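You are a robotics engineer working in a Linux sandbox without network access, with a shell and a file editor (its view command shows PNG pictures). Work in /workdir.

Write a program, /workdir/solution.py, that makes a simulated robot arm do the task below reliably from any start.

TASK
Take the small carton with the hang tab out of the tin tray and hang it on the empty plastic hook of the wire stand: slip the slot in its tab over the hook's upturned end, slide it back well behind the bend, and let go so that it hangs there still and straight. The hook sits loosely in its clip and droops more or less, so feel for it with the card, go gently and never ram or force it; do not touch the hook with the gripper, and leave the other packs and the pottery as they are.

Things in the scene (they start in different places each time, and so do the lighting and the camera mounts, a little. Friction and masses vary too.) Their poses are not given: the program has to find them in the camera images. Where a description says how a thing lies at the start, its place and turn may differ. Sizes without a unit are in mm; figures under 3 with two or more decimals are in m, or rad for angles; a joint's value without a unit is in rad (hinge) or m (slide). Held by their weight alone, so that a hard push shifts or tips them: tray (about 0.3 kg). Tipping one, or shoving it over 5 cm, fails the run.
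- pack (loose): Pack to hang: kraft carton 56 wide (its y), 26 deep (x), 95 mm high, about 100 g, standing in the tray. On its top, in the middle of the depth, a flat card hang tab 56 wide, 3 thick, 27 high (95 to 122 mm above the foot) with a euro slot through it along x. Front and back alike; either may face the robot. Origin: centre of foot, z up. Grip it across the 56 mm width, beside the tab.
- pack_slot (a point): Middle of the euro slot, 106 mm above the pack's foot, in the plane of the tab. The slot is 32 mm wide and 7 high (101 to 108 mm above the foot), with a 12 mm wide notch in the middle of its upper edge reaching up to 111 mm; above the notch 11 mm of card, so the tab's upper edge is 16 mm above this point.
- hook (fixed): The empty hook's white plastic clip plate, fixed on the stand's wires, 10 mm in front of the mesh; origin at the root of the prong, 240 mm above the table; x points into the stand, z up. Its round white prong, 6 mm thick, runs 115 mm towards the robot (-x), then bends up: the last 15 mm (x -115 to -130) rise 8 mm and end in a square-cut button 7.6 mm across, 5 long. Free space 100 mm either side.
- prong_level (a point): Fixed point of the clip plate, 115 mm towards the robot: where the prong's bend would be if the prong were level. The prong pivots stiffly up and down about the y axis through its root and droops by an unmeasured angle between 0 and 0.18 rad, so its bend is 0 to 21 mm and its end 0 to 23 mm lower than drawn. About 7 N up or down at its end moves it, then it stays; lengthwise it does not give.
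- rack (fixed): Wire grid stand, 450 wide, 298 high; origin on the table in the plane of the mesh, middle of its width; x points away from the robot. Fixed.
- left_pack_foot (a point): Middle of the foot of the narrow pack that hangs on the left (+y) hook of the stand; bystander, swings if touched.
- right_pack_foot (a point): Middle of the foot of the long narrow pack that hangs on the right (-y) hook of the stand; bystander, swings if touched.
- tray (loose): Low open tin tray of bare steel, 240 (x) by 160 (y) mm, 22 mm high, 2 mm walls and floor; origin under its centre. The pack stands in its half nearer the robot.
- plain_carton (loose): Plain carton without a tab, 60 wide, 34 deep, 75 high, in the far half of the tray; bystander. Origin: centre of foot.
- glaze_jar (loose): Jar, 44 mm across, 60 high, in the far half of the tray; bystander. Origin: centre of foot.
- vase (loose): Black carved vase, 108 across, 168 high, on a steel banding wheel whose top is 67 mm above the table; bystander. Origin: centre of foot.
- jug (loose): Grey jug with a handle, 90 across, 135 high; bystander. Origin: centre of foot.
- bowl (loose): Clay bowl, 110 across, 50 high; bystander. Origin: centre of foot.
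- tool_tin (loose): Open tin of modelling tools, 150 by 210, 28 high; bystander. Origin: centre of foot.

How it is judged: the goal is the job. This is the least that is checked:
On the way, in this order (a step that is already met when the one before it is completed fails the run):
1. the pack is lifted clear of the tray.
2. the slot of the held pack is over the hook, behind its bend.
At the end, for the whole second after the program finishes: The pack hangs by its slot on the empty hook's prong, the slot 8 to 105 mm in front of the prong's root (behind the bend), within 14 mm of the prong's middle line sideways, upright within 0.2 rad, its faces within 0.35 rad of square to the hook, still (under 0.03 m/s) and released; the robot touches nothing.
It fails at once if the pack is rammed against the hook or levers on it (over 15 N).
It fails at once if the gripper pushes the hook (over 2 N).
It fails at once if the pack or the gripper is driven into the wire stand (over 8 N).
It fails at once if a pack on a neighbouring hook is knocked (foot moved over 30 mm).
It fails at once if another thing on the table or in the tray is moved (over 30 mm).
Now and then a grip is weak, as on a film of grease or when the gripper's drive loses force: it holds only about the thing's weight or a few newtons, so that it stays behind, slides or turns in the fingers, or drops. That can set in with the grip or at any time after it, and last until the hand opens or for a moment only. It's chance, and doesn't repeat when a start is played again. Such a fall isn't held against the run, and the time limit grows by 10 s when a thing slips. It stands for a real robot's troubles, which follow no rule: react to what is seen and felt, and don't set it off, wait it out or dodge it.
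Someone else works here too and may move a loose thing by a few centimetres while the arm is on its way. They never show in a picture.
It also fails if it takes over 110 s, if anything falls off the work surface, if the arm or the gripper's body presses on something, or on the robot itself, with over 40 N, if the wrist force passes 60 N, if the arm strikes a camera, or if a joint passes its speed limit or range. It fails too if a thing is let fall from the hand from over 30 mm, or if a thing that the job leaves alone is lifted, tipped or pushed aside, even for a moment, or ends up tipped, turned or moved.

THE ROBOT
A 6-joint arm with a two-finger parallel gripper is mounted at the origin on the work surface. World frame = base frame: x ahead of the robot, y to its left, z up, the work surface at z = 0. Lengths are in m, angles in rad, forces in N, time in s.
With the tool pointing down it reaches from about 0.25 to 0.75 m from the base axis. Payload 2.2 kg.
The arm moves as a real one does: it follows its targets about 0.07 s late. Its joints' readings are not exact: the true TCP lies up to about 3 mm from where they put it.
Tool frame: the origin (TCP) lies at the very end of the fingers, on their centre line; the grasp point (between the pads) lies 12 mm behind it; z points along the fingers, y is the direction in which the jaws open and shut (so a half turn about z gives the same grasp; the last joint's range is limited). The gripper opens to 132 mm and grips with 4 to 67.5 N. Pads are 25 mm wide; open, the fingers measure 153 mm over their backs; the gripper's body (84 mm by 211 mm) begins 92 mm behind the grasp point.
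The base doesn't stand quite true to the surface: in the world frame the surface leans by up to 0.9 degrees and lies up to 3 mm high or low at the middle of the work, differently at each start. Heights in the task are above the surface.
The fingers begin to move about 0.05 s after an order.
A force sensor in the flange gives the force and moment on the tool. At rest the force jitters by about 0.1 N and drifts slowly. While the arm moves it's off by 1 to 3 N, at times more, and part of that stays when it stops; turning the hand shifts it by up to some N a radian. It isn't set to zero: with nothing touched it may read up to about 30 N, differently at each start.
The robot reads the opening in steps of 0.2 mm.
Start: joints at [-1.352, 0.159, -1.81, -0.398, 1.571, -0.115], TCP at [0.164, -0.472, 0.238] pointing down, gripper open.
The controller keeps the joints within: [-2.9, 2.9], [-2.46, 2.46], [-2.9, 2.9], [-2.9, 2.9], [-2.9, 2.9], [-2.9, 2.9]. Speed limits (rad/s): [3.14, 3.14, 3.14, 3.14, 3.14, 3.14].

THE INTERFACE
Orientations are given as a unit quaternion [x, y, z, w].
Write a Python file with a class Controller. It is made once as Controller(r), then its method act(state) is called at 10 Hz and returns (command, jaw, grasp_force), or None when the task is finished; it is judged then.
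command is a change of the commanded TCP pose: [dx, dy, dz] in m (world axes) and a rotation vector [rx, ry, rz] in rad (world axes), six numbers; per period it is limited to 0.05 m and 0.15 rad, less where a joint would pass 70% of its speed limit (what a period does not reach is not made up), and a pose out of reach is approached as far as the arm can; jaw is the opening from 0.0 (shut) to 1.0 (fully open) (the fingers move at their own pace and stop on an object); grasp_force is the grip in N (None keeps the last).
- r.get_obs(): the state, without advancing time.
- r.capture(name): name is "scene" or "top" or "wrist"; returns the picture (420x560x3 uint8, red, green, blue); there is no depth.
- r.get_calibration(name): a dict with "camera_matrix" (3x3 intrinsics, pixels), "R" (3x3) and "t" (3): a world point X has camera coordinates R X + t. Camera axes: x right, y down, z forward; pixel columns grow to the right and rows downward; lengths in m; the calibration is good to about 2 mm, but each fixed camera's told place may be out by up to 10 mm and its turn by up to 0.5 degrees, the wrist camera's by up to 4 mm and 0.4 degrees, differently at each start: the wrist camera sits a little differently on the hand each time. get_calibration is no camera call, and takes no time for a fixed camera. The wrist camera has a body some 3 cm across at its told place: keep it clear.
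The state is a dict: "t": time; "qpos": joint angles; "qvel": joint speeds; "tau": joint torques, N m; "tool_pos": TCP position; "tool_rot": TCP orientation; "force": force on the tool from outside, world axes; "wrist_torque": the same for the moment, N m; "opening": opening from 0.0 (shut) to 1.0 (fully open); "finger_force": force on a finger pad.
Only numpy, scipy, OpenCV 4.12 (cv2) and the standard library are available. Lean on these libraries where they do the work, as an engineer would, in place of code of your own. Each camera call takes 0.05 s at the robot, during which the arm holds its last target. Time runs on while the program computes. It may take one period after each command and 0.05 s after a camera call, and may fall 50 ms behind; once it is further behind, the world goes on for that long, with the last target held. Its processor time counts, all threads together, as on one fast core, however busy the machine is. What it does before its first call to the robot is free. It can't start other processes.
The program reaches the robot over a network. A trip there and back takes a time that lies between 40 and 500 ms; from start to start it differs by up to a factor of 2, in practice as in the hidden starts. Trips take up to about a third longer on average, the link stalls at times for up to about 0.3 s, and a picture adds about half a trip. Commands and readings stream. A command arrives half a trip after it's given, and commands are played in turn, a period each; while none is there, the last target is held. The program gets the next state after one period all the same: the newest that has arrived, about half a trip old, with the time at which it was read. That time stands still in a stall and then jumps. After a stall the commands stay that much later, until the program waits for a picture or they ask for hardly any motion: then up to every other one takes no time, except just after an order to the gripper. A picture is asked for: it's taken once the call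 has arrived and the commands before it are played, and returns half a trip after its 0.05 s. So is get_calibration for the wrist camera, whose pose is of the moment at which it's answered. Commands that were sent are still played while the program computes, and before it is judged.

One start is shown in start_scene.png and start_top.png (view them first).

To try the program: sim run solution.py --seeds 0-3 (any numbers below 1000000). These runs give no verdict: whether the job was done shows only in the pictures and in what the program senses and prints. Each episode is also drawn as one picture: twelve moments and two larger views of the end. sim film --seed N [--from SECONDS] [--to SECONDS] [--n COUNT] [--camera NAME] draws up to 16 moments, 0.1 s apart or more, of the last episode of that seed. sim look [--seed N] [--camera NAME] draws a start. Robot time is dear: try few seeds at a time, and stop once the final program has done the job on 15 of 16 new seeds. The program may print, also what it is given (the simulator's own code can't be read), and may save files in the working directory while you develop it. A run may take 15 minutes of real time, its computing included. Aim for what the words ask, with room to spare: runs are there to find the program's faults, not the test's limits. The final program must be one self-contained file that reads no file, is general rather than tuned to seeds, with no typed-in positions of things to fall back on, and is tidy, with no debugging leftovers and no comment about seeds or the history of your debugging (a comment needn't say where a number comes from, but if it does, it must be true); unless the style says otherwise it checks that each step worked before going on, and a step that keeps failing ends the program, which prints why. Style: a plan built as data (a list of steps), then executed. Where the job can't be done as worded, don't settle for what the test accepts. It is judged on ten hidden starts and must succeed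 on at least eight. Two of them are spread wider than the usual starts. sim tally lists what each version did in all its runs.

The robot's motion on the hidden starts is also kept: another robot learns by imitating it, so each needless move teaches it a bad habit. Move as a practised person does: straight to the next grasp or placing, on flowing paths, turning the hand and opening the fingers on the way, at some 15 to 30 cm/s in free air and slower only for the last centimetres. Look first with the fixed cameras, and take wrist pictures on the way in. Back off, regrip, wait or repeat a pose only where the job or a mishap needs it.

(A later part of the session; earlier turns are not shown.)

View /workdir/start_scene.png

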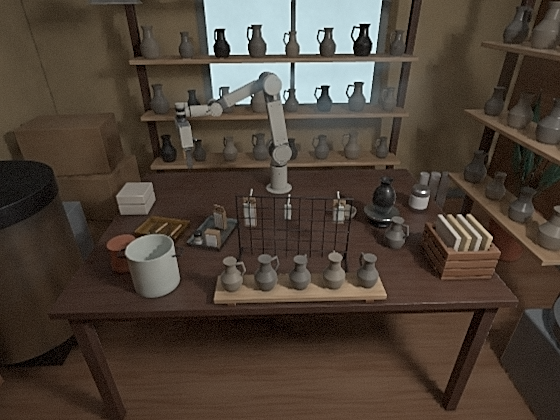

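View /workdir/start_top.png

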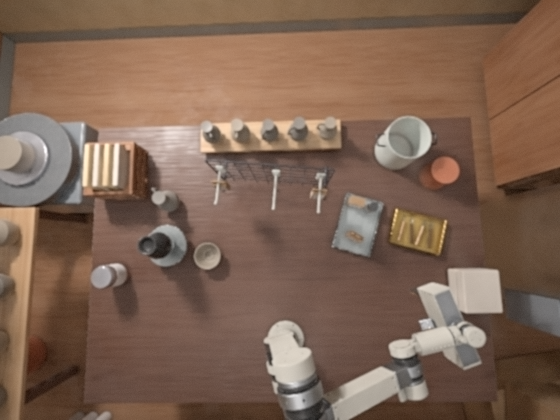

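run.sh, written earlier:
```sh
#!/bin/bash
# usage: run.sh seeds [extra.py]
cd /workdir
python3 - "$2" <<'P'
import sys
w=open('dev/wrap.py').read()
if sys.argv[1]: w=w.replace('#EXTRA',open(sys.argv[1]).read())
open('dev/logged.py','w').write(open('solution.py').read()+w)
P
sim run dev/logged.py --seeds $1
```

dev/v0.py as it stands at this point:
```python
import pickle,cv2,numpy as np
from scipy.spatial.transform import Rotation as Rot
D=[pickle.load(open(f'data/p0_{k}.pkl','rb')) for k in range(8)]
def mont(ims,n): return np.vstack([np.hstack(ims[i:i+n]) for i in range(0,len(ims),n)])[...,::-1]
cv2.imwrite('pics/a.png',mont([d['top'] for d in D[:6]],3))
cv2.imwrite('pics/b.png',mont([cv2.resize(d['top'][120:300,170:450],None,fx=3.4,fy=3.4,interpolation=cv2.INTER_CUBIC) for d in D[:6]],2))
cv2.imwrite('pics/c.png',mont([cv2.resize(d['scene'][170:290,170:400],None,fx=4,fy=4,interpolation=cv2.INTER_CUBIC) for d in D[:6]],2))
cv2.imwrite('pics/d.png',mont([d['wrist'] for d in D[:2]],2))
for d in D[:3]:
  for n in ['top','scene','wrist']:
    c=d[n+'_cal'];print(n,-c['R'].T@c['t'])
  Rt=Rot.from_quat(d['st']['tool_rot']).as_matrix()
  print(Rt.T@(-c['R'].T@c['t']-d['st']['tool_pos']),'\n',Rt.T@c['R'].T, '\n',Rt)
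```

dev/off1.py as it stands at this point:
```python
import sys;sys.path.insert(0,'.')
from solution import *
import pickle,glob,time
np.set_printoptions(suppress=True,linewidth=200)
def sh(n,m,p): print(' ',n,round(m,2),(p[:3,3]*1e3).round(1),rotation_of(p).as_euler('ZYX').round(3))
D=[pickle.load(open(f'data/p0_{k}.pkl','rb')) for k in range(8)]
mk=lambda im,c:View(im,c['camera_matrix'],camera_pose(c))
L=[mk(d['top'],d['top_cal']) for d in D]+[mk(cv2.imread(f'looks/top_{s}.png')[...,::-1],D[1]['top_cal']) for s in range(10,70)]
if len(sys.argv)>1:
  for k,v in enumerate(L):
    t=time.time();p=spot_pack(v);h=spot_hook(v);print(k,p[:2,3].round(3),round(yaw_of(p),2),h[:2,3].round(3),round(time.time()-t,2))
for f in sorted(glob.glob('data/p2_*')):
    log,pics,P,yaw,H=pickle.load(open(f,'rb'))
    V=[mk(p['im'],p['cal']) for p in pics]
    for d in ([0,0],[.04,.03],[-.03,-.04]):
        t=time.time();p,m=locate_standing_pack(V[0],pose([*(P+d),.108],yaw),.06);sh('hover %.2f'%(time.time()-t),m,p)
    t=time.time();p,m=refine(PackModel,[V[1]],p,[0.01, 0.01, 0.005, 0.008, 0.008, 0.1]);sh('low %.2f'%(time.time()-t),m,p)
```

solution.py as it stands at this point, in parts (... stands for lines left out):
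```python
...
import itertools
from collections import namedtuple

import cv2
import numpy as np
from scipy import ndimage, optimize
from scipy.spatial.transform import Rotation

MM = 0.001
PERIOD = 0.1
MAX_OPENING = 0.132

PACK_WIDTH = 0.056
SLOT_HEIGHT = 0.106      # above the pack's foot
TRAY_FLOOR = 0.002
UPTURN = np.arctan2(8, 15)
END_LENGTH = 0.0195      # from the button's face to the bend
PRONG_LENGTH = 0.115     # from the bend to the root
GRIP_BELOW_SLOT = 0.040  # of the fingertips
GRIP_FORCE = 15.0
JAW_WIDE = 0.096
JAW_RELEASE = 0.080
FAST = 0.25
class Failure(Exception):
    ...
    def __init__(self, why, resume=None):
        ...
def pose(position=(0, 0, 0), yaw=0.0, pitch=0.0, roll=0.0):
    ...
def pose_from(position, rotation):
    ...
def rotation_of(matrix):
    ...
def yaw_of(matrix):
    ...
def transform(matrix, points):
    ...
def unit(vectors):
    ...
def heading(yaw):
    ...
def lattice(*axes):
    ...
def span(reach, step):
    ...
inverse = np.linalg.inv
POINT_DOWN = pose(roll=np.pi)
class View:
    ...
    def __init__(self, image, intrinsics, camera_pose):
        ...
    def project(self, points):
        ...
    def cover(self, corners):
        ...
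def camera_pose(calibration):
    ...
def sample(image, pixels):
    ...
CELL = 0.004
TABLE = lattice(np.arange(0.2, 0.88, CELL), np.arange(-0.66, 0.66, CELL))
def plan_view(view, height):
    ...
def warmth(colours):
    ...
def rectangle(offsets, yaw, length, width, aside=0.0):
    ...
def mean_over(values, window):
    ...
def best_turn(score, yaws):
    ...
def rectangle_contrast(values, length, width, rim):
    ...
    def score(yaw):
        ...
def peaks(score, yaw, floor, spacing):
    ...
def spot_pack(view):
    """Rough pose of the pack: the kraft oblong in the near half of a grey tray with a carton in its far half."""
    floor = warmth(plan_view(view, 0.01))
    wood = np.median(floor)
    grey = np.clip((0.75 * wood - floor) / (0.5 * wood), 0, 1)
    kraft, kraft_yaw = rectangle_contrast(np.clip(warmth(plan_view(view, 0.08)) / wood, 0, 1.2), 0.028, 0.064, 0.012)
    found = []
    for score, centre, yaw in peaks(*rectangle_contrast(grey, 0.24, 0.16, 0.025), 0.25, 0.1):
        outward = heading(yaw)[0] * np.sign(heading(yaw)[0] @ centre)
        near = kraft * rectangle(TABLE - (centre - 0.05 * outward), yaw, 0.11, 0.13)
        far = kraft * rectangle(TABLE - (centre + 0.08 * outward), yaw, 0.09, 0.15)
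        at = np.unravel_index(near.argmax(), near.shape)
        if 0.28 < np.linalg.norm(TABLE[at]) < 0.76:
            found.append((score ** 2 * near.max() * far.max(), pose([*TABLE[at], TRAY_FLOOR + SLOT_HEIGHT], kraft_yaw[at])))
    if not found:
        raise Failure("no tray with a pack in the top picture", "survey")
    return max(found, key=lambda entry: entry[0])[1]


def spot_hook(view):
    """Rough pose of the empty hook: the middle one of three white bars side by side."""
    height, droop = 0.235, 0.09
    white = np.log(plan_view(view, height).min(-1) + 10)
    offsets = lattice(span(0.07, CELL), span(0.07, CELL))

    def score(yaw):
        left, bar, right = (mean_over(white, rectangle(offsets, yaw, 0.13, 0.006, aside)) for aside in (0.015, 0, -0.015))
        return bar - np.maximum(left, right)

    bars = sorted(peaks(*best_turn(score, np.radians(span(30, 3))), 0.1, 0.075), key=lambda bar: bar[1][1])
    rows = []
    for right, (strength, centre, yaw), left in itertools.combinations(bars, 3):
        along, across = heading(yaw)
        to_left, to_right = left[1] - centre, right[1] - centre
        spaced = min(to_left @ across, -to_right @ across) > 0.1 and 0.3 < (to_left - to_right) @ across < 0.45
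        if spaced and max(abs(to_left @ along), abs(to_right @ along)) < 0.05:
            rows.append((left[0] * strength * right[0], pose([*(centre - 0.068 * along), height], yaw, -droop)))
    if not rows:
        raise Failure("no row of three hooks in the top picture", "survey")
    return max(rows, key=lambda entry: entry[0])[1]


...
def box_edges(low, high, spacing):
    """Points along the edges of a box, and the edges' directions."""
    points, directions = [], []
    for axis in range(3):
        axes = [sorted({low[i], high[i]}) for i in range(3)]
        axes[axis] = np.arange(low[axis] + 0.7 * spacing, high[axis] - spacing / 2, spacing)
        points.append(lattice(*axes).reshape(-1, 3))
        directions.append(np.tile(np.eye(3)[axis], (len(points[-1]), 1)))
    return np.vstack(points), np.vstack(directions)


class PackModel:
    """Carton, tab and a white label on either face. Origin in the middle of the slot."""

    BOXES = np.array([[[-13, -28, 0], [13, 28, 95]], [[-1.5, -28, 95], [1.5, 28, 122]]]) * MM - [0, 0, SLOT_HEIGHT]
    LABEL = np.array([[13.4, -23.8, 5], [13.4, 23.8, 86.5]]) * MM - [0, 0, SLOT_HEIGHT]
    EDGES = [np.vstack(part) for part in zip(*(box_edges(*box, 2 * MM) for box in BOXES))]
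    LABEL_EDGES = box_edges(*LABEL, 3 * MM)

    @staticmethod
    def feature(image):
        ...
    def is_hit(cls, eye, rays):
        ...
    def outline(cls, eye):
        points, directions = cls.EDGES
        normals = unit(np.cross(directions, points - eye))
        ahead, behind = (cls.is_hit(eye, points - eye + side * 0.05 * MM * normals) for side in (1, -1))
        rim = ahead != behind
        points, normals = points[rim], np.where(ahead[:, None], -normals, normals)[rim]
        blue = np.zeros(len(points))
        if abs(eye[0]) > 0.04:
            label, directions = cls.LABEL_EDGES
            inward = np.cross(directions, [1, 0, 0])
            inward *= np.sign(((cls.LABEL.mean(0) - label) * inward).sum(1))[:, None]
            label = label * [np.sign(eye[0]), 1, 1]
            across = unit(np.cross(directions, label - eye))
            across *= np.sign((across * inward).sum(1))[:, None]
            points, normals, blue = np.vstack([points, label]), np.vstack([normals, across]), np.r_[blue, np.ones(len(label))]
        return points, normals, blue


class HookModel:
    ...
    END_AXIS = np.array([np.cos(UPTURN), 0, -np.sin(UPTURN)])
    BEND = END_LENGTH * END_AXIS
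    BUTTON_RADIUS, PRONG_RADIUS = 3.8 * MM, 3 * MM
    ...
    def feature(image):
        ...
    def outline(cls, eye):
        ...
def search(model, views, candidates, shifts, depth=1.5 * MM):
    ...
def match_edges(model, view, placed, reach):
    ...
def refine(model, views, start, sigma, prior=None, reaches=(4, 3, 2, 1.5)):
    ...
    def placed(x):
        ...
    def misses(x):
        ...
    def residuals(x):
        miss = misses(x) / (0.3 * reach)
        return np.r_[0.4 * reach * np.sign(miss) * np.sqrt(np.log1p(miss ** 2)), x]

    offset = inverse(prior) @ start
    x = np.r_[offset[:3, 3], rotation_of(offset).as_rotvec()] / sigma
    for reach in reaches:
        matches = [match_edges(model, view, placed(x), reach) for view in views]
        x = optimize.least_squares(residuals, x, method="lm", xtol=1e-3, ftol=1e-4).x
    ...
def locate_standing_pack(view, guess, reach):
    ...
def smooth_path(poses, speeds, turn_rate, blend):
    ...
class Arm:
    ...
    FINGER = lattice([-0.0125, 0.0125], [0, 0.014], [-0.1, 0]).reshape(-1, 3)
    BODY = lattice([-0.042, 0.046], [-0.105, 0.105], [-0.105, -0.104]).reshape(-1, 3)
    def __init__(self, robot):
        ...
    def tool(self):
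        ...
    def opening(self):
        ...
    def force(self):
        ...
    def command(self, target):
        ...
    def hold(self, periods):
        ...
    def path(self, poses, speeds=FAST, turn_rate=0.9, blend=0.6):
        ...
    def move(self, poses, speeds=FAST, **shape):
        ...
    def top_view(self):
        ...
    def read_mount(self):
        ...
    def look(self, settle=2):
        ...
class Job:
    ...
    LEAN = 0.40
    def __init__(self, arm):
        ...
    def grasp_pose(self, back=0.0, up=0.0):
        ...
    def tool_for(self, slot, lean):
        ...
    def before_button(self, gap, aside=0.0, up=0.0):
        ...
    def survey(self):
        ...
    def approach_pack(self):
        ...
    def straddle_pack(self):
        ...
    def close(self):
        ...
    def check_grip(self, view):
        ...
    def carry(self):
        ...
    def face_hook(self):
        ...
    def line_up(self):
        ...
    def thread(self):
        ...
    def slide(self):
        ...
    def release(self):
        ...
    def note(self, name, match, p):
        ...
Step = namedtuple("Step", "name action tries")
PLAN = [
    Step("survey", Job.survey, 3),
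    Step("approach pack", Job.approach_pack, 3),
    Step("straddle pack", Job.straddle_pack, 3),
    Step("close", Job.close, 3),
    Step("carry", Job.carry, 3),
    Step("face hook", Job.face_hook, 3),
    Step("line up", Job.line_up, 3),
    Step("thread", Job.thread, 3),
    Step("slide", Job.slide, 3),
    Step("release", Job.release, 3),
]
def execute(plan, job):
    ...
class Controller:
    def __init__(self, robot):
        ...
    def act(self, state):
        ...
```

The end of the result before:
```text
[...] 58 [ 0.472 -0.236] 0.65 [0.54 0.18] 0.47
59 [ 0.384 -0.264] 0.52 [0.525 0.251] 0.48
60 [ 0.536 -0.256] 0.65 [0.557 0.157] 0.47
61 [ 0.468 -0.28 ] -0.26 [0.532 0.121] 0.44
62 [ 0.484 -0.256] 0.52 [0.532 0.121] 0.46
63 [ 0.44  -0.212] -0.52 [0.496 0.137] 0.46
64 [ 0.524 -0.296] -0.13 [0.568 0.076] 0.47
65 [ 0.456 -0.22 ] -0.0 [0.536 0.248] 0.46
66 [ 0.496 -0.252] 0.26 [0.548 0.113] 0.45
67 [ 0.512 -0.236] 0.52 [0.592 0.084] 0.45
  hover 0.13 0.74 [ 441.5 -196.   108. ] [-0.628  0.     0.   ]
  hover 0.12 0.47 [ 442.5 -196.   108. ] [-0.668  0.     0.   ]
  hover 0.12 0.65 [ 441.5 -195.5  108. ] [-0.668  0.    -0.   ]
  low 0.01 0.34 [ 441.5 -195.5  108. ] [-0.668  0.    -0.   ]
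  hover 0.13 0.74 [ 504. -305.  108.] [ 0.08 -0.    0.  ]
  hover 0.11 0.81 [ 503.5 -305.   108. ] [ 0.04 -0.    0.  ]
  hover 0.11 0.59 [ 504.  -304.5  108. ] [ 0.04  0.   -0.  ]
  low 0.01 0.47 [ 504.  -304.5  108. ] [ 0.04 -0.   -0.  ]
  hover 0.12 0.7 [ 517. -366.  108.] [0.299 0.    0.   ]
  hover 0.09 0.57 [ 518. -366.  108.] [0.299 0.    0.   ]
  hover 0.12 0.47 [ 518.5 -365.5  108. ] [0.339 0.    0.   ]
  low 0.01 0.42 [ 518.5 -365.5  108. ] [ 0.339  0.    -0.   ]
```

```bash
cd /workdir; python3 - <<'E'
s=open('solution.py').read()
s=s.replace('''x = optimize.least_squares(residuals, x, method="lm", xtol=1e-3, ftol=1e-4).x''','''x = x + optimize.least_squares(lambda step: residuals(x + step), np.zeros(6), ftol=1e-4).x''')
s=s.replace('''and 0.3 < (to_left - to_right) @ across < 0.45
        if spaced and max(abs(to_left @ along), abs(to_right @ along)) < 0.05:
''','''and 0.33 < (to_left - to_right) @ across < 0.42
        abreast = max(abs(to_left @ along), abs(to_right @ along)) < 0.05
        parallel = max(abs(left[2] - yaw), abs(right[2] - yaw)) < 0.13
        if spaced and abreast and parallel:
''')
s=s.replace('''    return max(rows, key''','''    if DBG: print(sorted([(round(float(a),3),round(b[1,3],2)) for a,b in rows])[::-1][:3])
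    return max(rows, key''').replace('''    return max(found, key''','''    if DBG: print(sorted([(round(float(a),3),round(b[1,3],2)) for a,b in found])[::-1][:3],end=' ')
    return max(found, key''').replace("MM = 0.001\n","MM = 0.001\nDBG = True\n")
open('solution.py','w').write(s)
E
python3 dev/off1.py 1 | sed 's/np.float64//g' | grep -v '^[0-9]'; sed -i '/DBG/d' solution.py; python3 -c "
import cv2,numpy as np
cv2.imwrite('pics/a.png',cv2.resize(np.hstack([cv2.imread(f'looks/top_{s}.png')[110:310,120:480] for s in (22,32)]),None,fx=2.5,fy=2.5))"
```

View /workdir/pics/a.png

```text
[(0.148, (-0.35)), (0.02, (0.52)), (0.009, (-0.06))] [(0.127, (0.14))]
[(0.104, (-0.2)), (0.012, (0.51))] [(0.243, (0.12)), (0.002, (0.06)), (0.001, (0.06))]
[(0.084, (-0.31)), (0.012, (0.48))] [(0.284, (0.04))]
[(0.104, (-0.32)), (0.022, (0.5))] [(0.353, (0.18)), (0.003, (0.17))]
[(0.096, (-0.19)), (0.01, (0.48))] [(0.171, (0.18)), (0.038, (-0.37))]
[(0.115, (-0.2)), (0.015, (0.5))] [(0.225, (0.19))]
[(0.089, (-0.17)), (0.014, (0.49))] [(0.276, (0.24))]
[(0.094, (-0.37)), (0.01, (0.48))] [(0.144, (0.03))]
[(0.145, (-0.23)), (0.003, (0.45))] [(0.25, (0.18))]
[(0.094, (-0.3)), (0.013, (0.47))] [(0.188, (0.09))]
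[(0.119, (-0.34)), (0.025, (0.51)), (0.004, (0.3))] [(0.166, (0.25))]
[(0.083, (-0.27)), (0.01, (0.48))] [(0.121, (0.08))]
[(0.088, (-0.35)), (0.012, (0.51))] [(0.21, (0.14))]
[(0.068, (-0.33)), (0.011, (0.48)), (0.001, (0.17))] [(0.089, (0.17))]
[(0.056, (-0.4)), (0.012, (0.46)), (0.003, (0.3))] [(0.122, (0.17))]
[(0.074, (-0.35)), (0.003, (0.48))] [(0.119, (0.1))]
[(0.076, (-0.36)), (0.015, (0.48)), (0.001, (-0.6))] [(0.132, (0.04))]
[(0.126, (-0.21)), (0.004, (0.49))] [(0.245, (0.07))]
[(0.09, (-0.38)), (0.017, (0.5)), (0.0, (-0.63))] [(0.35, (0.15))]
[(0.062, (-0.27)), (0.005, (0.51))] [(0.246, (0.19))]
[(0.037, (-0.47)), (0.031, (-0.41)), (0.017, (0.48))] [(0.148, (0.01))]
[(0.088, (-0.37)), (0.018, (0.48)), (0.0, (0.64))] [(0.203, (0.14))]
[(0.074, (-0.38)), (0.008, (0.47))] [(0.326, (0.08))]
[(0.066, (-0.32)), (0.01, (0.48)), (-0.0, (-0.56))] [(0.09, (0.15)), (0.061, (0.35))]
[(0.126, (-0.33)), (0.006, (0.48))] [(0.259, (0.11))]
[(0.116, (-0.26)), (0.011, (0.46)), (0.0, (-0.61))] [(0.194, (0.12))]
[(0.086, (-0.36)), (0.012, (0.47)), (0.0, (0.54))] [(0.223, (0.16))]
[(0.037, (-0.42)), (0.016, (0.47))] [(0.206, (0.2))]
[(0.1, (-0.24)), (0.013, (0.5))] [(0.161, (0.03))]
[(0.059, (-0.28)), (0.014, (0.51))] [(0.258, (0.23))]
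[(0.1, (-0.21)), (0.004, (0.49)), (0.001, (0.64))] [(0.2, (0.2))]
[(0.068, (-0.37)), (0.008, (0.49))] [(0.287, (0.18))]
[(0.111, (-0.3)), (0.005, (0.49))] [(0.197, (0.01))]
[(0.074, (-0.27)), (0.007, (0.49))] [(0.205, (0.01))]
[(0.083, (-0.21)), (0.008, (0.52))] [(0.225, (0.2)), (0.047, (0.35))]
[(0.071, (-0.27)), (0.017, (0.45))] [(0.197, (0.19)), (0.077, (0.38))]
[(0.071, (-0.39)), (0.012, (0.48)), (0.005, (0.46))] [(0.15, (-0.0))]
[(0.067, (-0.3)), (0.013, (0.49)), (0.003, (0.41))] [(0.369, (0.17))]
[(0.075, (-0.27)), (0.008, (0.46)), (0.002, (0.34))] [(0.208, (0.03))]
[(0.065, (-0.36)), (0.015, (0.5))] [(0.299, (0.09))]
[(0.121, (-0.22)), (0.011, (0.53)), (0.0, (-0.61))] [(0.145, (0.16))]
[(0.075, (-0.33)), (0.005, (0.5)), (0.005, (0.5))] [(0.172, (0.08))]
[(0.076, (-0.26)), (0.017, (0.48)), (0.009, (0.48))] [(0.308, (0.14))]
[(0.068, (-0.37)), (0.009, (0.46))] [(0.119, (0.06))]
[(0.098, (-0.36)), (0.009, (0.48)), (0.0, (0.56))] [(0.204, (0.06))]
[(0.097, (-0.34)), (0.012, (0.47))] [(0.23, (0.15))]
[(0.084, (-0.3)), (0.007, (0.48))] [(0.277, (0.07))]
[(0.05, (-0.38)), (0.011, (0.48))] [(0.268, (0.09))]
[(0.057, (-0.27)), (0.011, (0.5)), (-0.0, (0.62))] [(0.344, (0.27))]
[(0.094, (-0.3)), (0.015, (0.48)), (0.004, (0.49))] [(0.171, (0.21))]
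[(0.122, (-0.18)), (0.01, (0.49)), (0.0, (0.58))] [(0.232, (0.15)), (0.002, (-0.05))]
[(0.121, (-0.27)), (0.019, (0.51)), (0.002, (0.58))] [(0.355, (0.16))]
[(0.073, (-0.36)), (0.004, (0.48)), (0.002, (0.53))] [(0.282, (0.18))]
[(0.097, (-0.36)), (0.012, (0.49)), (0.009, (0.45))] [(0.153, (0.19))]
[(0.106, (-0.34)), (0.017, (0.48)), (0.0, (-0.6))] [(0.207, (0.14))]
[(0.079, (-0.36)), (0.015, (0.47)), (0.003, (0.44))] [(0.37, (0.15))]
[(0.106, (-0.33)), (0.009, (0.46))] [(0.079, (0.2))]
[(0.082, (-0.31)), (0.012, (0.52)), (0.005, (0.52))] [(0.336, (0.21))]
[(0.146, (-0.24)), (0.003, (0.49)), (0.0, (-0.63))] [(0.172, (0.18))]
[(0.115, (-0.26)), (0.005, (0.5))] [(0.233, (0.25)), (0.002, (-0.06))]
[(0.068, (-0.26)), (0.013, (0.48)), (0.005, (0.41))] [(0.261, (0.16))]
[(0.089, (-0.28)), (0.011, (0.5)), (0.004, (0.34))] [(0.154, (0.12))]
[(0.079, (-0.26)), (0.012, (0.5))] [(0.121, (0.12))]
[(0.062, (-0.21)), (0.013, (0.48)), (0.009, (0.42))] [(0.404, (0.14))]
[(0.105, (-0.3)), (0.016, (0.48))] [(0.139, (0.08)), (0.051, (0.29))]
[(0.089, (-0.22)), (0.016, (0.51))] [(0.201, (0.25))]
[(0.078, (-0.25)), (0.004, (0.46))] [(0.294, (0.11))]
[(0.11, (-0.24)), (0.013, (0.48)), (0.0, (-0.6))] [(0.161, (0.08))]
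  hover 0.17 0.97 [ 440.5 -195.7   99.7] [-0.63   0.009  0.007]
  hover 0.13 0.97 [ 440.5 -195.7   99.7] [-0.63   0.009  0.007]
  hover 0.12 0.97 [ 440.5 -195.7   99.7] [-0.63   0.009  0.007]
  low 0.02 0.88 [ 440.  -194.8  101.6] [-0.63   0.012  0.006]
  hover 0.12 0.88 [ 503.  -305.2  100.1] [ 0.069 -0.004  0.004]
  hover 0.11 0.88 [ 503.  -305.2  100.1] [ 0.068 -0.004  0.004]
  hover 0.12 0.88 [ 503.  -305.2  100.1] [ 0.068 -0.004  0.004]
  low 0.02 0.89 [ 502.5 -305.5  102.1] [ 0.035 -0.012  0.005]
  hover 0.14 0.96 [ 517.6 -366.2  104.5] [0.335 0.019 0.003]
  hover 0.11 0.91 [ 517.9 -366.4  105.2] [0.315 0.018 0.009]
  hover 0.12 0.97 [ 517.6 -366.1  104.5] [0.334 0.019 0.003]
  low 0.01 0.94 [ 517.8 -365.9  106.8] [0.334 0.024 0.002]
```

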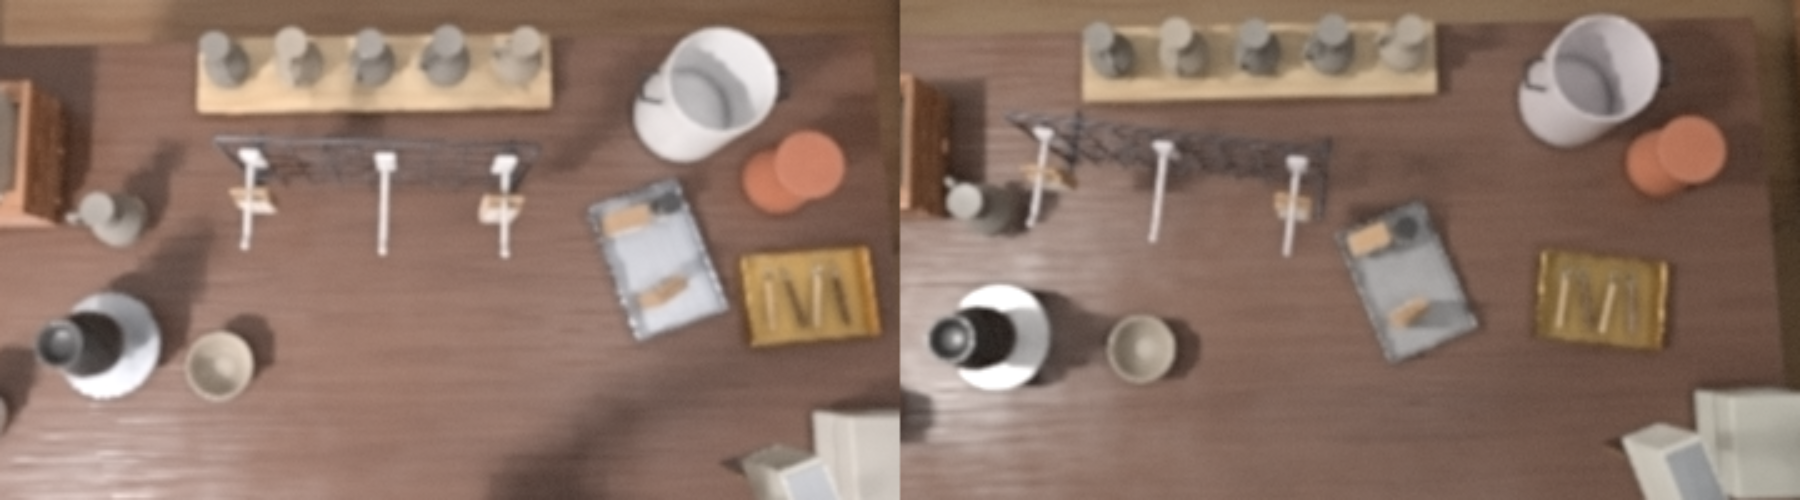

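```bash
cd /workdir; cat > dev/off2.py <<'E'
import sys;sys.path.insert(0,'.')
from solution import *
import pickle,glob,time
np.set_printoptions(suppress=True,linewidth=200,precision=2)
def sh(n,m,p): print(' ',n,round(m,2),(p[:3,3]*1e3).round(1),rotation_of(p).as_euler('ZYX').round(3))
mk=lambda im,c:View(im,c['camera_matrix'],camera_pose(c))
def classes(P):
    P=P*1e3+[0,0,106];c=np.full(len(P),'other',object)
    lab=abs(abs(P[:,0])-13.4)<.01
    c[~lab&(abs(P[:,1])>27.9)&(P[:,2]<95.1)&(P[:,1]>0)]='bodyL';c[~lab&(abs(P[:,1])>27.9)&(P[:,2]<95.1)&(P[:,1]<0)]='bodyR'
    c[~lab&(P[:,1]>27.9)&(P[:,2]>95.1)]='tabL';c[~lab&(P[:,1]<-27.9)&(P[:,2]>95.1)]='tabR'
    c[(P[:,2]>121.9)&(abs(P[:,1])<27.9)]='tabtop';c[(P[:,2]<.1)&(abs(P[:,1])<27.9)]='foot'
    c[lab&(P[:,1]>23.7)]='labL';c[lab&(P[:,1]<-23.7)]='labR';c[lab&(abs(P[:,1])<23.7)&(P[:,2]>50)]='labtop';c[lab&(abs(P[:,1])<23.7)&(P[:,2]<50)]='labbot'
    return c
def report(v,p):
    P,e,n,_=match_edges(PackModel,v,p,1.5);r=((e-v.project(transform(p,P)))*n).sum(1);c=classes(P)
    print('    ',' '.join('%s %.2f(%d)'%(k,np.median(r[c==k]),(c==k).sum()) for k in sorted(set(c))))
if __name__=='__main__':
  ims=[]
  for f in sorted(glob.glob('data/p2_*')):
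    log,pics,P,yaw,H=pickle.load(open(f,'rb'))
    V=[mk(p['im'],p['cal']) for p in pics]
    p,m=locate_standing_pack(V[0],pose([*P,.108],yaw),.06);sh('hover',m,p);report(V[0],p)
    p,m=refine(PackModel,[V[1]],p,[0.01, 0.01, 0.02, 0.008, 0.008, 0.1]);sh('low',m,p);report(V[1],p)
    p,m=refine(PackModel,V[:2],p,[0.01, 0.01, 0.02, 0.008, 0.008, 0.1]);sh('both',m,p);report(V[0],p);report(V[1],p)
    x,y=V[1].project(transform(p,[0,.028,.016])).astype(int)
    print(pics[1]['im'][y-8:y-6,x-2:x+8].transpose(0,2,1).reshape(-1,10))
E
python3 dev/off2.py
```

```text
  hover 0.97 [ 440.5 -195.7   99.7] [-0.63  0.01  0.01]
     bodyL -0.18(52) bodyR -0.11(53) foot -0.12(27) labL -0.18(26) labR -0.03(26) labbot -0.41(15) labtop -0.68(15) other -0.15(27) tabL 0.25(14) tabR 0.25(14) tabtop 0.73(1)
  low 0.88 [ 440.  -194.8  101.6] [-0.63  0.01  0.01]
     bodyL -0.15(52) bodyR -0.06(52) foot -0.02(26) labL -0.12(26) labR 0.02(26) labbot -1.06(15) labtop -0.31(15) tabL 0.23(12) tabR 0.42(12) tabtop 0.06(27)
  both 0.78 [ 440.2 -195.   101.8] [-0.62  0.01  0.  ]
     bodyL -0.21(53) bodyR 0.20(53) foot 0.62(26) labL -0.06(26) labR -0.41(26) labbot -1.15(15) labtop 0.58(14) other -1.51(11) tabL 0.18(14) tabR 0.83(14) tabtop 0.94(1)
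     bodyL -0.19(52) bodyR -0.61(52) foot -0.92(25) labL -0.14(26) labR 0.55(26) labbot -0.18(15) labtop -0.90(15) tabL 0.30(12) tabR 0.04(12) tabtop 0.12(27)
[[130 111  82  96 128 125 123 127 129 126]
 [127 105  72  80 106  98  93  96  96  93]
 [125 101  63  66  86  73  65  66  66  63]
 [137 123  90 120 130 125 127 129 126 127]
 [133 117  79 103 107  97  97  96  93  94]
 [131 111  69  88  86  72  68  67  63  64]]
  hover 0.88 [ 503.  -305.2  100.1] [ 0.07 -0.    0.  ]
     bodyL -0.23(53) bodyR 0.07(52) foot 0.52(27) labL -0.37(26) labR 0.23(26) labbot 0.31(15) labtop -0.88(13) other -0.26(27) tabL 0.32(14) tabR 0.01(14) tabtop 0.41(1)
  low 0.89 [ 502.5 -305.5  102.1] [ 0.04 -0.01  0.01]
     bodyL -0.25(52) bodyR 0.05(52) foot 0.76(27) labL -0.35(26) labR 0.40(26) labbot 0.03(15) labtop -0.43(15) tabL 0.43(14) tabR 0.93(14) tabtop -0.10(27)
  both 0.85 [ 502.5 -305.4  102. ] [ 0.03 -0.01  0.01]
     bodyL -0.16(53) bodyR -0.15(53) foot 0.81(27) labL -0.51(26) labR 0.55(26) labbot 0.29(14) labtop -0.18(15) other -0.97(19) tabL 0.35(14) tabR 0.21(14) tabtop 0.42(2)
     bodyL -0.33(52) bodyR 0.17(52) foot 0.72(27) labL -0.28(26) labR 0.29(26) labbot 0.07(15) labtop -0.45(15) tabL 0.38(14) tabR 1.06(14) tabtop -0.03(27)
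[[ 82  88  97 110 111 106 114 109 107 104]
 [ 76  79  85  93  90  82  88  83  81  78]
 [ 75  76  77  80  72  60  64  57  55  51]
 [ 80  87 106 130 112 111 113 110 107 104]
 [ 73  77  91 111  90  86  87  84  81  78]
 [ 71  72  81  96  70  63  62  58  55  51]]
  hover 0.96 [ 517.6 -366.2  104.5] [0.34 0.02 0.  ]
     bodyL 0.16(58) bodyR 0.06(50) foot -0.18(26) labL 0.51(26) labR 0.25(26) labbot -0.20(15) labtop -0.53(15) other -0.29(27) tabL 0.27(17) tabR 0.24(14) tabtop 0.59(3)
  low 0.94 [ 517.8 -365.9  106.8] [0.33 0.02 0.  ]
     bodyL 0.14(53) bodyR 0.07(51) foot -0.19(27) labL 0.53(26) labR 0.28(26) labbot -0.61(15) labtop -0.44(15) tabL 0.25(15) tabR 0.34(14) tabtop -0.05(25)
  both 0.93 [ 517.9 -365.9  106.9] [0.33 0.02 0.  ]
     bodyL -0.01(58) bodyR 0.14(52) foot 0.19(26) labL 0.63(26) labR 0.17(26) labbot -0.55(15) labtop -0.25(15) other -0.85(27) tabL -0.02(17) tabR 0.27(14) tabtop -0.02(3)
     bodyL 0.17(54) bodyR -0.08(50) foot -0.57(27) labL 0.49(26) labR 0.43(26) labbot -0.21(15) labtop -0.57(15) tabL 0.39(15) tabR 0.25(14) tabtop 0.04(25)
[[154 156 158 168 186 195 196 197 198 199]
 [155 154 151 152 161 163 159 157 157 157]
 [154 151 143 138 140 134 127 122 121 121]
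 [149 153 160 167 185 196 197 198 198 201]
 [150 151 152 151 160 163 160 158 157 160]
 [149 148 144 136 137 134 126 123 120 123]]
```

```bash
cd /workdir; python3 - <<'E'
s=open('solution.py').read()
s=s.replace('''    BOXES = np.array([[[-13, -28, 0], [13, 28, 95]], [[-1.5, -28, 95], [1.5, 28, 122]]]) * MM - [0, 0, SLOT_HEIGHT]
''','''    ROUNDING = np.array([1.0, 0.3]) * MM    # of the carton's and the tab's edges
    BOXES = np.array([[[-13, -28, 0], [13, 28, 95]], [[-1.5, -28, 95], [1.5, 28, 122]]]) * MM - [0, 0, SLOT_HEIGHT]
''')
s=s.replace('''        blue = np.zeros(len(points))
''','''        rounding = cls.ROUNDING[(points[:, 2] > cls.BOXES[0, 1, 2]).astype(int)]
        points = points - (rounding * (abs(normals).sum(1) - 1))[:, None] * normals
        blue = np.zeros(len(points))
''')
s=s.replace("[13.4, -23.8, 5], [13.4, 23.8, 86.5]","[13.4, -23.7, 4.5], [13.4, 23.7, 86.0]")
s=s.replace("(0.75 * wood - floor) / (0.5 * wood)","(0.55 * wood - floor) / (0.4 * wood)")
s=s.replace('''    white = np.log(plan_view(view, height).min(-1) + 10)
''','''    colours = plan_view(view, height)
    white = np.log(colours.min(-1) + 10)
    yellow = cv2.blur(PackModel.feature(colours), (3, 3))
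''')
s=s.replace('''    rows = []
    for right''','''
    def kraft_at(centre, yaw):
        return (yellow * rectangle(TABLE - centre, yaw, 0.1, 0.06)).max()

    rows = []
    for right''')
s=s.replace('''            rows.append((left[0] * strength * right[0], pose''','''            loaded = min(kraft_at(*left[1:]), kraft_at(*right[1:])) / max(kraft_at(centre, yaw), 0.3)
            rows.append((left[0] * strength * right[0] * loaded, pose''')
s=s.replace("the middle one of three white bars side by side.","the bare white bar between two with kraft on them.")
open('solution.py','w').write(s)
s=s.replace('''    return max(rows, key''','''    print([(round(float(a),3),round(float(b[1,3]),2)) for a,b in sorted(rows,key=lambda e:-e[0])[:2]])
    return max(rows, key''').replace('''    return max(found, key''','''    print([(round(float(a),3),round(float(b[1,3]),2)) for a,b in sorted(found,key=lambda e:-e[0])[:2]],end=' ')
    return max(found, key''')
open('/tmp/solution.py','w').write(s)
E
sed "s#'\.')#'/tmp')#" dev/off1.py > /tmp/off1.py; python3 /tmp/off1.py 1 | grep -v '^[0-9]' | head -68; python3 dev/off2.py | grep -v '\[\[\|^ \['
cat > dev/gauge.py <<'E'
def gauge(self):
    arm=self.arm
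    yield from arm.hold(6)
    base=arm.target
    ax=pose(yaw=yaw_of(self.hook),pitch=self.LEAN)[:3,:3]
    for d in (ax[:,2],-ax[:,2]):
        rest=arm.force
        for k in range(1,36):
            yield arm.command(pose(d*k*0.0002)@base)
            if np.linalg.norm(arm.force-rest)>2: break
        yield from arm.move([base],0.01,blend=0.2)
        yield from arm.hold(8)
PLAN.insert([s.name for s in PLAN].index('slide'),Step('gauge',gauge,1))
E
dev/run.sh 1-4 dev/gauge.py
```

```text
[(0.154, -0.35), (0.015, 0.51)] [(0.236, 0.14)]
[(0.108, -0.2), (0.014, 0.51)] [(0.387, 0.12), (0.002, 0.06)]
[(0.084, -0.31), (0.011, 0.48)] [(0.39, 0.04)]
[(0.103, -0.32), (0.015, 0.5)] [(0.438, 0.18), (0.003, 0.17)]
[(0.097, -0.19), (0.008, 0.48)] [(0.331, 0.18), (0.011, -0.37)]
[(0.116, -0.2), (0.01, 0.5)] [(0.334, 0.19)]
[(0.089, -0.17), (0.021, 0.49)] [(0.41, 0.24)]
[(0.094, -0.37), (0.007, 0.48)] [(0.2, 0.03)]
[(0.16, -0.23), (0.002, 0.5)] [(0.378, 0.18)]
[(0.099, -0.3), (0.011, 0.47)] [(0.267, 0.09)]
[(0.134, -0.34), (0.021, 0.51)] [(0.263, 0.25)]
[(0.09, -0.27), (0.008, 0.48)] [(0.178, 0.08)]
[(0.097, -0.35), (0.009, 0.51)] [(0.368, 0.14)]
[(0.071, -0.33), (0.008, 0.48)] [(0.178, 0.17)]
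[(0.063, -0.4), (0.011, 0.46)] [(0.162, 0.17)]
[(0.08, -0.35), (0.004, 0.48)] [(0.159, 0.1)]
[(0.084, -0.36), (0.012, 0.48)] [(0.204, 0.04)]
[(0.127, -0.21), (0.005, 0.49)] [(0.391, 0.07)]
[(0.104, -0.38), (0.01, 0.5)] [(0.52, 0.15)]
[(0.061, -0.27), (0.007, 0.51)] [(0.349, 0.19)]
[(0.073, -0.47), (0.013, 0.48)] [(0.191, 0.01)]
[(0.09, -0.37), (0.01, 0.48)] [(0.282, 0.14)]
[(0.079, -0.38), (0.011, 0.47)] [(0.434, 0.08)]
[(0.069, -0.32), (0.008, 0.48)] [(0.116, 0.15), (0.047, 0.35)]
[(0.135, -0.33), (0.007, 0.48)] [(0.426, 0.11)]
[(0.128, -0.26), (0.009, 0.46)] [(0.261, 0.12)]
[(0.094, -0.36), (0.017, 0.47)] [(0.292, 0.16)]
[(0.084, -0.42), (0.007, 0.46)] [(0.371, 0.2)]
[(0.118, -0.24), (0.009, 0.5)] [(0.262, 0.03)]
[(0.057, -0.28), (0.013, 0.51)] [(0.32, 0.23)]
[(0.106, -0.21), (0.012, 0.5)] [(0.332, 0.2)]
[(0.073, -0.37), (0.026, 0.5)] [(0.348, 0.18)]
[(0.12, -0.3), (0.005, 0.49)] [(0.299, 0.01)]
[(0.082, -0.27), (0.006, 0.49)] [(0.255, 0.01)]
[(0.087, -0.21), (0.008, 0.52)] [(0.272, 0.2), (0.039, 0.35)]
[(0.079, -0.27), (0.016, 0.44)] [(0.212, 0.19), (0.065, 0.38)]
[(0.075, -0.39), (0.012, 0.48)] [(0.232, -0.0)]
[(0.072, -0.3), (0.011, 0.49)] [(0.561, 0.17)]
[(0.082, -0.27), (0.007, 0.47)] [(0.222, 0.03)]
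[(0.07, -0.36), (0.01, 0.5)] [(0.418, 0.09)]
[(0.124, -0.22), (0.008, 0.53)] [(0.226, 0.16)]
[(0.084, -0.33), (0.008, 0.5)] [(0.256, 0.08)]
[(0.08, -0.26), (0.014, 0.48)] [(0.391, 0.14)]
[(0.076, -0.37), (0.009, 0.46)] [(0.157, 0.06)]
[(0.109, -0.36), (0.008, 0.48)] [(0.291, 0.06)]
[(0.117, -0.34), (0.006, 0.48)] [(0.307, 0.15)]
[(0.099, -0.3), (0.009, 0.48)] [(0.377, 0.07)]
[(0.05, -0.38), (0.008, 0.48)] [(0.369, 0.09)]
[(0.068, -0.27), (0.011, 0.5)] [(0.486, 0.27)]
[(0.107, -0.3), (0.012, 0.48)] [(0.212, 0.21)]
[(0.14, -0.18), (0.008, 0.49)] [(0.325, 0.15), (0.003, -0.05)]
[(0.133, -0.27), (0.005, 0.51)] [(0.531, 0.16)]
[(0.083, -0.36), (0.004, 0.48)] [(0.326, 0.18)]
[(0.103, -0.36), (0.009, 0.49)] [(0.299, 0.19)]
[(0.116, -0.34), (0.012, 0.48)] [(0.329, 0.14)]
[(0.093, -0.36), (0.013, 0.47)] [(0.626, 0.15)]
[(0.11, -0.33), (0.008, 0.46)] [(0.149, 0.2)]
[(0.093, -0.31), (0.01, 0.52)] [(0.502, 0.21)]
[(0.161, -0.24), (0.004, 0.49)] [(0.341, 0.18)]
[(0.133, -0.26), (0.005, 0.5)] [(0.312, 0.25), (0.003, -0.06)]
[(0.076, -0.26), (0.012, 0.48)] [(0.292, 0.16)]
[(0.103, -0.28), (0.009, 0.5)] [(0.214, 0.12)]
[(0.092, -0.26), (0.009, 0.5)] [(0.174, 0.12)]
[(0.071, -0.21), (0.011, 0.48)] [(0.514, 0.14)]
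[(0.116, -0.3), (0.015, 0.48)] [(0.289, 0.08), (0.024, 0.29)]
[(0.098, -0.22), (0.016, 0.51)] [(0.271, 0.25)]
[(0.091, -0.25), (0.005, 0.46)] [(0.355, 0.11)]
[(0.123, -0.24), (0.01, 0.48)] [(0.234, 0.08)]
  hover 0.96 [ 441.  -196.   101.9] [-0.63  0.01  0.01]
     bodyL 0.69(6) foot -0.08(26) labbot -0.20(15) labtop -0.76(15) other -0.06(179) tabL 0.12(13) tabR 0.15(14) tabtop 0.96(2)
  low 0.91 [ 440.5 -195.1  102.7] [-0.63  0.01  0.01]
     foot -0.09(26) labbot -0.58(15) labtop -0.85(15) other 0.02(156) tabL 0.09(13) tabR 0.19(12) tabtop 0.02(27)
  both 0.8 [ 440.7 -195.4  103.1] [-0.62  0.01  0.01]
     bodyL -0.09(6) foot 0.80(25) labbot -1.08(15) labtop 0.25(15) other -0.09(174) tabL -0.02(14) tabR 0.73(14) tabtop 1.29(1)
     foot -0.49(26) labbot -0.15(15) labtop -1.24(15) other -0.14(156) tabL 0.09(13) tabR -0.17(12) tabtop 0.10(27)
  hover 0.86 [ 503.5 -305.2  102.4] [ 0.07 -0.    0.  ]
     bodyR 0.42(5) foot 0.58(27) labbot 0.62(14) labtop -0.98(11) other -0.01(179) tabL 0.22(14) tabR -0.10(14) tabtop 0.14(1)
  low 0.86 [ 503.4 -305.6  104.1] [ 0.04 -0.01  0.01]
     foot 1.16(27) labbot 0.04(15) labtop -0.88(15) other -0.01(156) tabL 0.19(14) tabR 0.42(14) tabtop -0.06(27)
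  both 0.85 [ 503.2 -305.5  103.6] [ 0.03 -0.01  0.01]
     bodyR -0.18(5) foot 0.94(27) labbot 0.49(15) labtop -0.62(15) other -0.10(171) tabL 0.15(14) tabR -0.01(14) tabtop 0.76(2)
     foot 1.03(27) labbot 0.17(15) labtop -0.85(15) other 0.02(156) tabL 0.13(14) tabR 0.75(14) tabtop -0.03(27)
  hover 0.96 [ 518.  -366.   106.4] [0.34 0.02 0.  ]
     bodyL 0.16(57) foot -0.10(26) labbot -0.04(15) labtop -0.61(15) other 0.23(129) tabL 0.19(16) tabR 0.04(13) tabtop 0.41(3)
  low 0.93 [ 518.2 -365.7  107.9] [0.34 0.02 0.  ]
     bodyL 0.18(53) foot -0.20(27) labbot -0.28(15) labtop -0.85(15) other 0.28(103) tabL 0.16(15) tabR 0.07(14) tabtop -0.08(25)
  both 0.93 [ 518.3 -365.7  107.9] [0.33 0.02 0.  ]
     bodyL 0.03(56) foot 0.18(26) labbot -0.33(15) labtop -0.52(15) other 0.27(130) tabL -0.08(16) tabR 0.10(14) tabtop 0.22(3)
     bodyL 0.23(53) foot -0.43(27) labbot -0.02(15) labtop -0.91(15) other 0.17(102) tabL 0.26(15) tabR 0.00(14) tabtop -0.00(25)
seed 1: ran (37.92 s, 0.82 s of it while the program computed)
  peaks (forces smoothed over 0.04 s; joint_speed as a share of its limit): {'wrist_N': 2.89, 'joint_speed': 0.22}
  printed:
    hover 4.1 0.93 [ 518.  -365.6  106.3] [0.336 0.018 0.002]
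    low 6.3 0.98 [ 517.9 -365.4  109.5] [0.336 0.02  0.005]
    grip 10.4 0.77 [-0.1  2.5 -0. ] [ 0.003 -0.013  0.   ]
    free 10.4 0.95 [-0.2  2.4 -3.7] [ 0.    -0.007  0.001]
    hookA 10.4 0.53 [543.9 150.1 218.9] [-0.083 -0.027  0.002]
    grip 12.6 0.48 [ 0.   3.6 -0. ] [-0.    -0.001 -0.   ]
    free 12.6 0.53 [ -3.9   1.5 -17.5] [-0.001  0.004  0.003]
    hookB 12.6 0.4 [540.7 153.6 214.2] [-0.04   0.081  0.004]
    grip 14.5 0.62 [-0.2 -3.6 -0. ] [ 0.001 -0.     0.   ]
    free 14.5 0.79 [-1.7 -3.1 -3.8] [-0.    -0.008 -0.003]
    hookC 14.5 0.07 [-0.  -0.3 -0. ] [-0.  0. -0.]
    grip 34.3 0.83 [-0.2 -0.  -0. ] [ 0.002 -0.001  0.   ]
    free 34.3 0.95 [-0.1 -0.1 -3.3] [0.    0.006 0.001]
    The pack hangs on the hook.
    log 32161
seed 2: ran (17.98 s, 0.83 s of it while the program computed)
  peaks (forces smoothed over 0.04 s; joint_speed as a share of its limit): {'wrist_N': 9.02, 'joint_speed': 0.37}
  printed:
    hover 4.0 0.95 [ 441.8 -196.2  100.8] [-0.622  0.009  0.005]
    low 6.2 0.94 [ 440.6 -195.3  101.8] [-0.619  0.011  0.004]
    grip 9.9 0.84 [ 0.  -1.3 -0. ] [ 0.003 -0.012  0.004]
    free 9.9 0.84 [ 0.4 -1.2 -4.1] [ 0.001 -0.001  0.002]
    hookA 9.9 0.72 [552.5 120.4 239.8] [-0.04  -0.044 -0.001]
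    grip 12.0 0.74 [-0. -0. -0.] [ 0.001 -0.001  0.001]
    free 12.0 0.8 [ 0.6  0.1 -4. ] [-0.     0.014 -0.003]
    hookB 12.0 0.83 [555.6 117.3 244.2] [-0.033 -0.04  -0.001]
    grip 14.0 0.79 [-0.  -0.1  0. ] [ 0.006  0.007 -0.001]
    free 14.0 0.78 [ 0.1 -0.1 -3.3] [ 0.002  0.009 -0.001]
    hookC 14.0 0.92 [-0.3  0.   0.3] [-0.  0. -0.]
    Stopped at 'thread': the card met the button.
    log 46186
seed 3: ran (17.41 s, 0.72 s of it while the program computed)
  peaks (forces smoothed over 0.04 s; joint_speed as a share of its limit): {'wrist_N': 9.47, 'joint_speed': 0.38}
  printed:
    hover 3.8 0.88 [ 504.2 -305.7  103.5] [ 0.037 -0.008  0.006]
    low 5.9 0.89 [ 502.8 -305.2  100.5] [ 0.041 -0.011  0.003]
    grip 9.6 0.89 [ 0.1 -0.6 -0. ] [ 0.003 -0.002  0.004]
    free 9.6 0.88 [ 0.5 -0.5 -0.9] [0.003 0.004 0.003]
    hookA 9.6 0.78 [553.2  47.9 219.8] [ 0.081 -0.082 -0.003]
    grip 11.7 0.88 [ 0.1 -0.   0. ] [0.    0.001 0.001]
    free 11.7 0.88 [ 0.4 -0.  -0.4] [0.    0.005 0.001]
    hookB 11.7 0.79 [561.3  40.2 231.6] [ 0.057 -0.13   0.   ]
    grip 13.9 0.87 [ 0.1 -0.   0. ] [0.    0.001 0.   ]
    free 13.9 0.86 [ 0.4 -0.  -0.4] [0.001 0.005 0.   ]
    hookC 13.9 0.93 [-0.1  0.1  0.2] [-0.  0. -0.]
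    Stopped at 'thread': the card met the button.
    log 42704
seed 4: ran (32.99 s, 0.8 s of it while the program computed)
  peaks (forces smoothed over 0.04 s; joint_speed as a share of its limit): {'wrist_N': 4.69, 'joint_speed': 0.28}
  printed:
    hover 4.3 0.87 [ 507.  -207.3  105.4] [-0.277  0.017 -0.002]
    low 6.5 0.97 [ 505.8 -206.7  107.6] [-0.265  0.018 -0.005]
    grip 10.3 0.85 [ 0.  -0.4 -0. ] [ 0.001 -0.009 -0.003]
    free 10.3 0.87 [ 0.2 -0.4 -1.6] [ 0.001 -0.005 -0.004]
    hookA 10.3 0.68 [547.3 193.4 226.6] [-0.044 -0.056 -0.001]
    grip 12.4 0.77 [ 0.   0.2 -0. ] [-0.001  0.    -0.003]
    free 12.4 0.78 [ 0.5  0.3 -1.2] [-0.001  0.008 -0.003]
    hookB 12.4 0.56 [548.1 192.7 227.5] [-0.078 -0.114  0.   ]
    grip 14.4 0.81 [-0.1 -0.2 -0. ] [ 0.001 -0.001  0.002]
    free 14.4 0.84 [-0.1 -0.2 -3.9] [0.001 0.001 0.002]
    hookC 14.4 0.88 [-0.2 -0.1  0.3] [-0.  0.  0.]
    grip 29.1 0.84 [-0.   0.1 -0. ] [ 0.002  0.001 -0.001]
    free 29.1 0.84 [ 0.3  0.1 -1.5] [ 0.001  0.007 -0.002]
    The pack hangs on the hook.
    log 53877
seed 1 drawn, picture: /workdir/pics/film_16_1.png
seed 2 drawn, picture: /workdir/pics/film_16_2.png
seed 3 drawn, picture: /workdir/pics/film_16_3.png
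seed 4 drawn, picture: /workdir/pics/film_16_4.png
4 run
```

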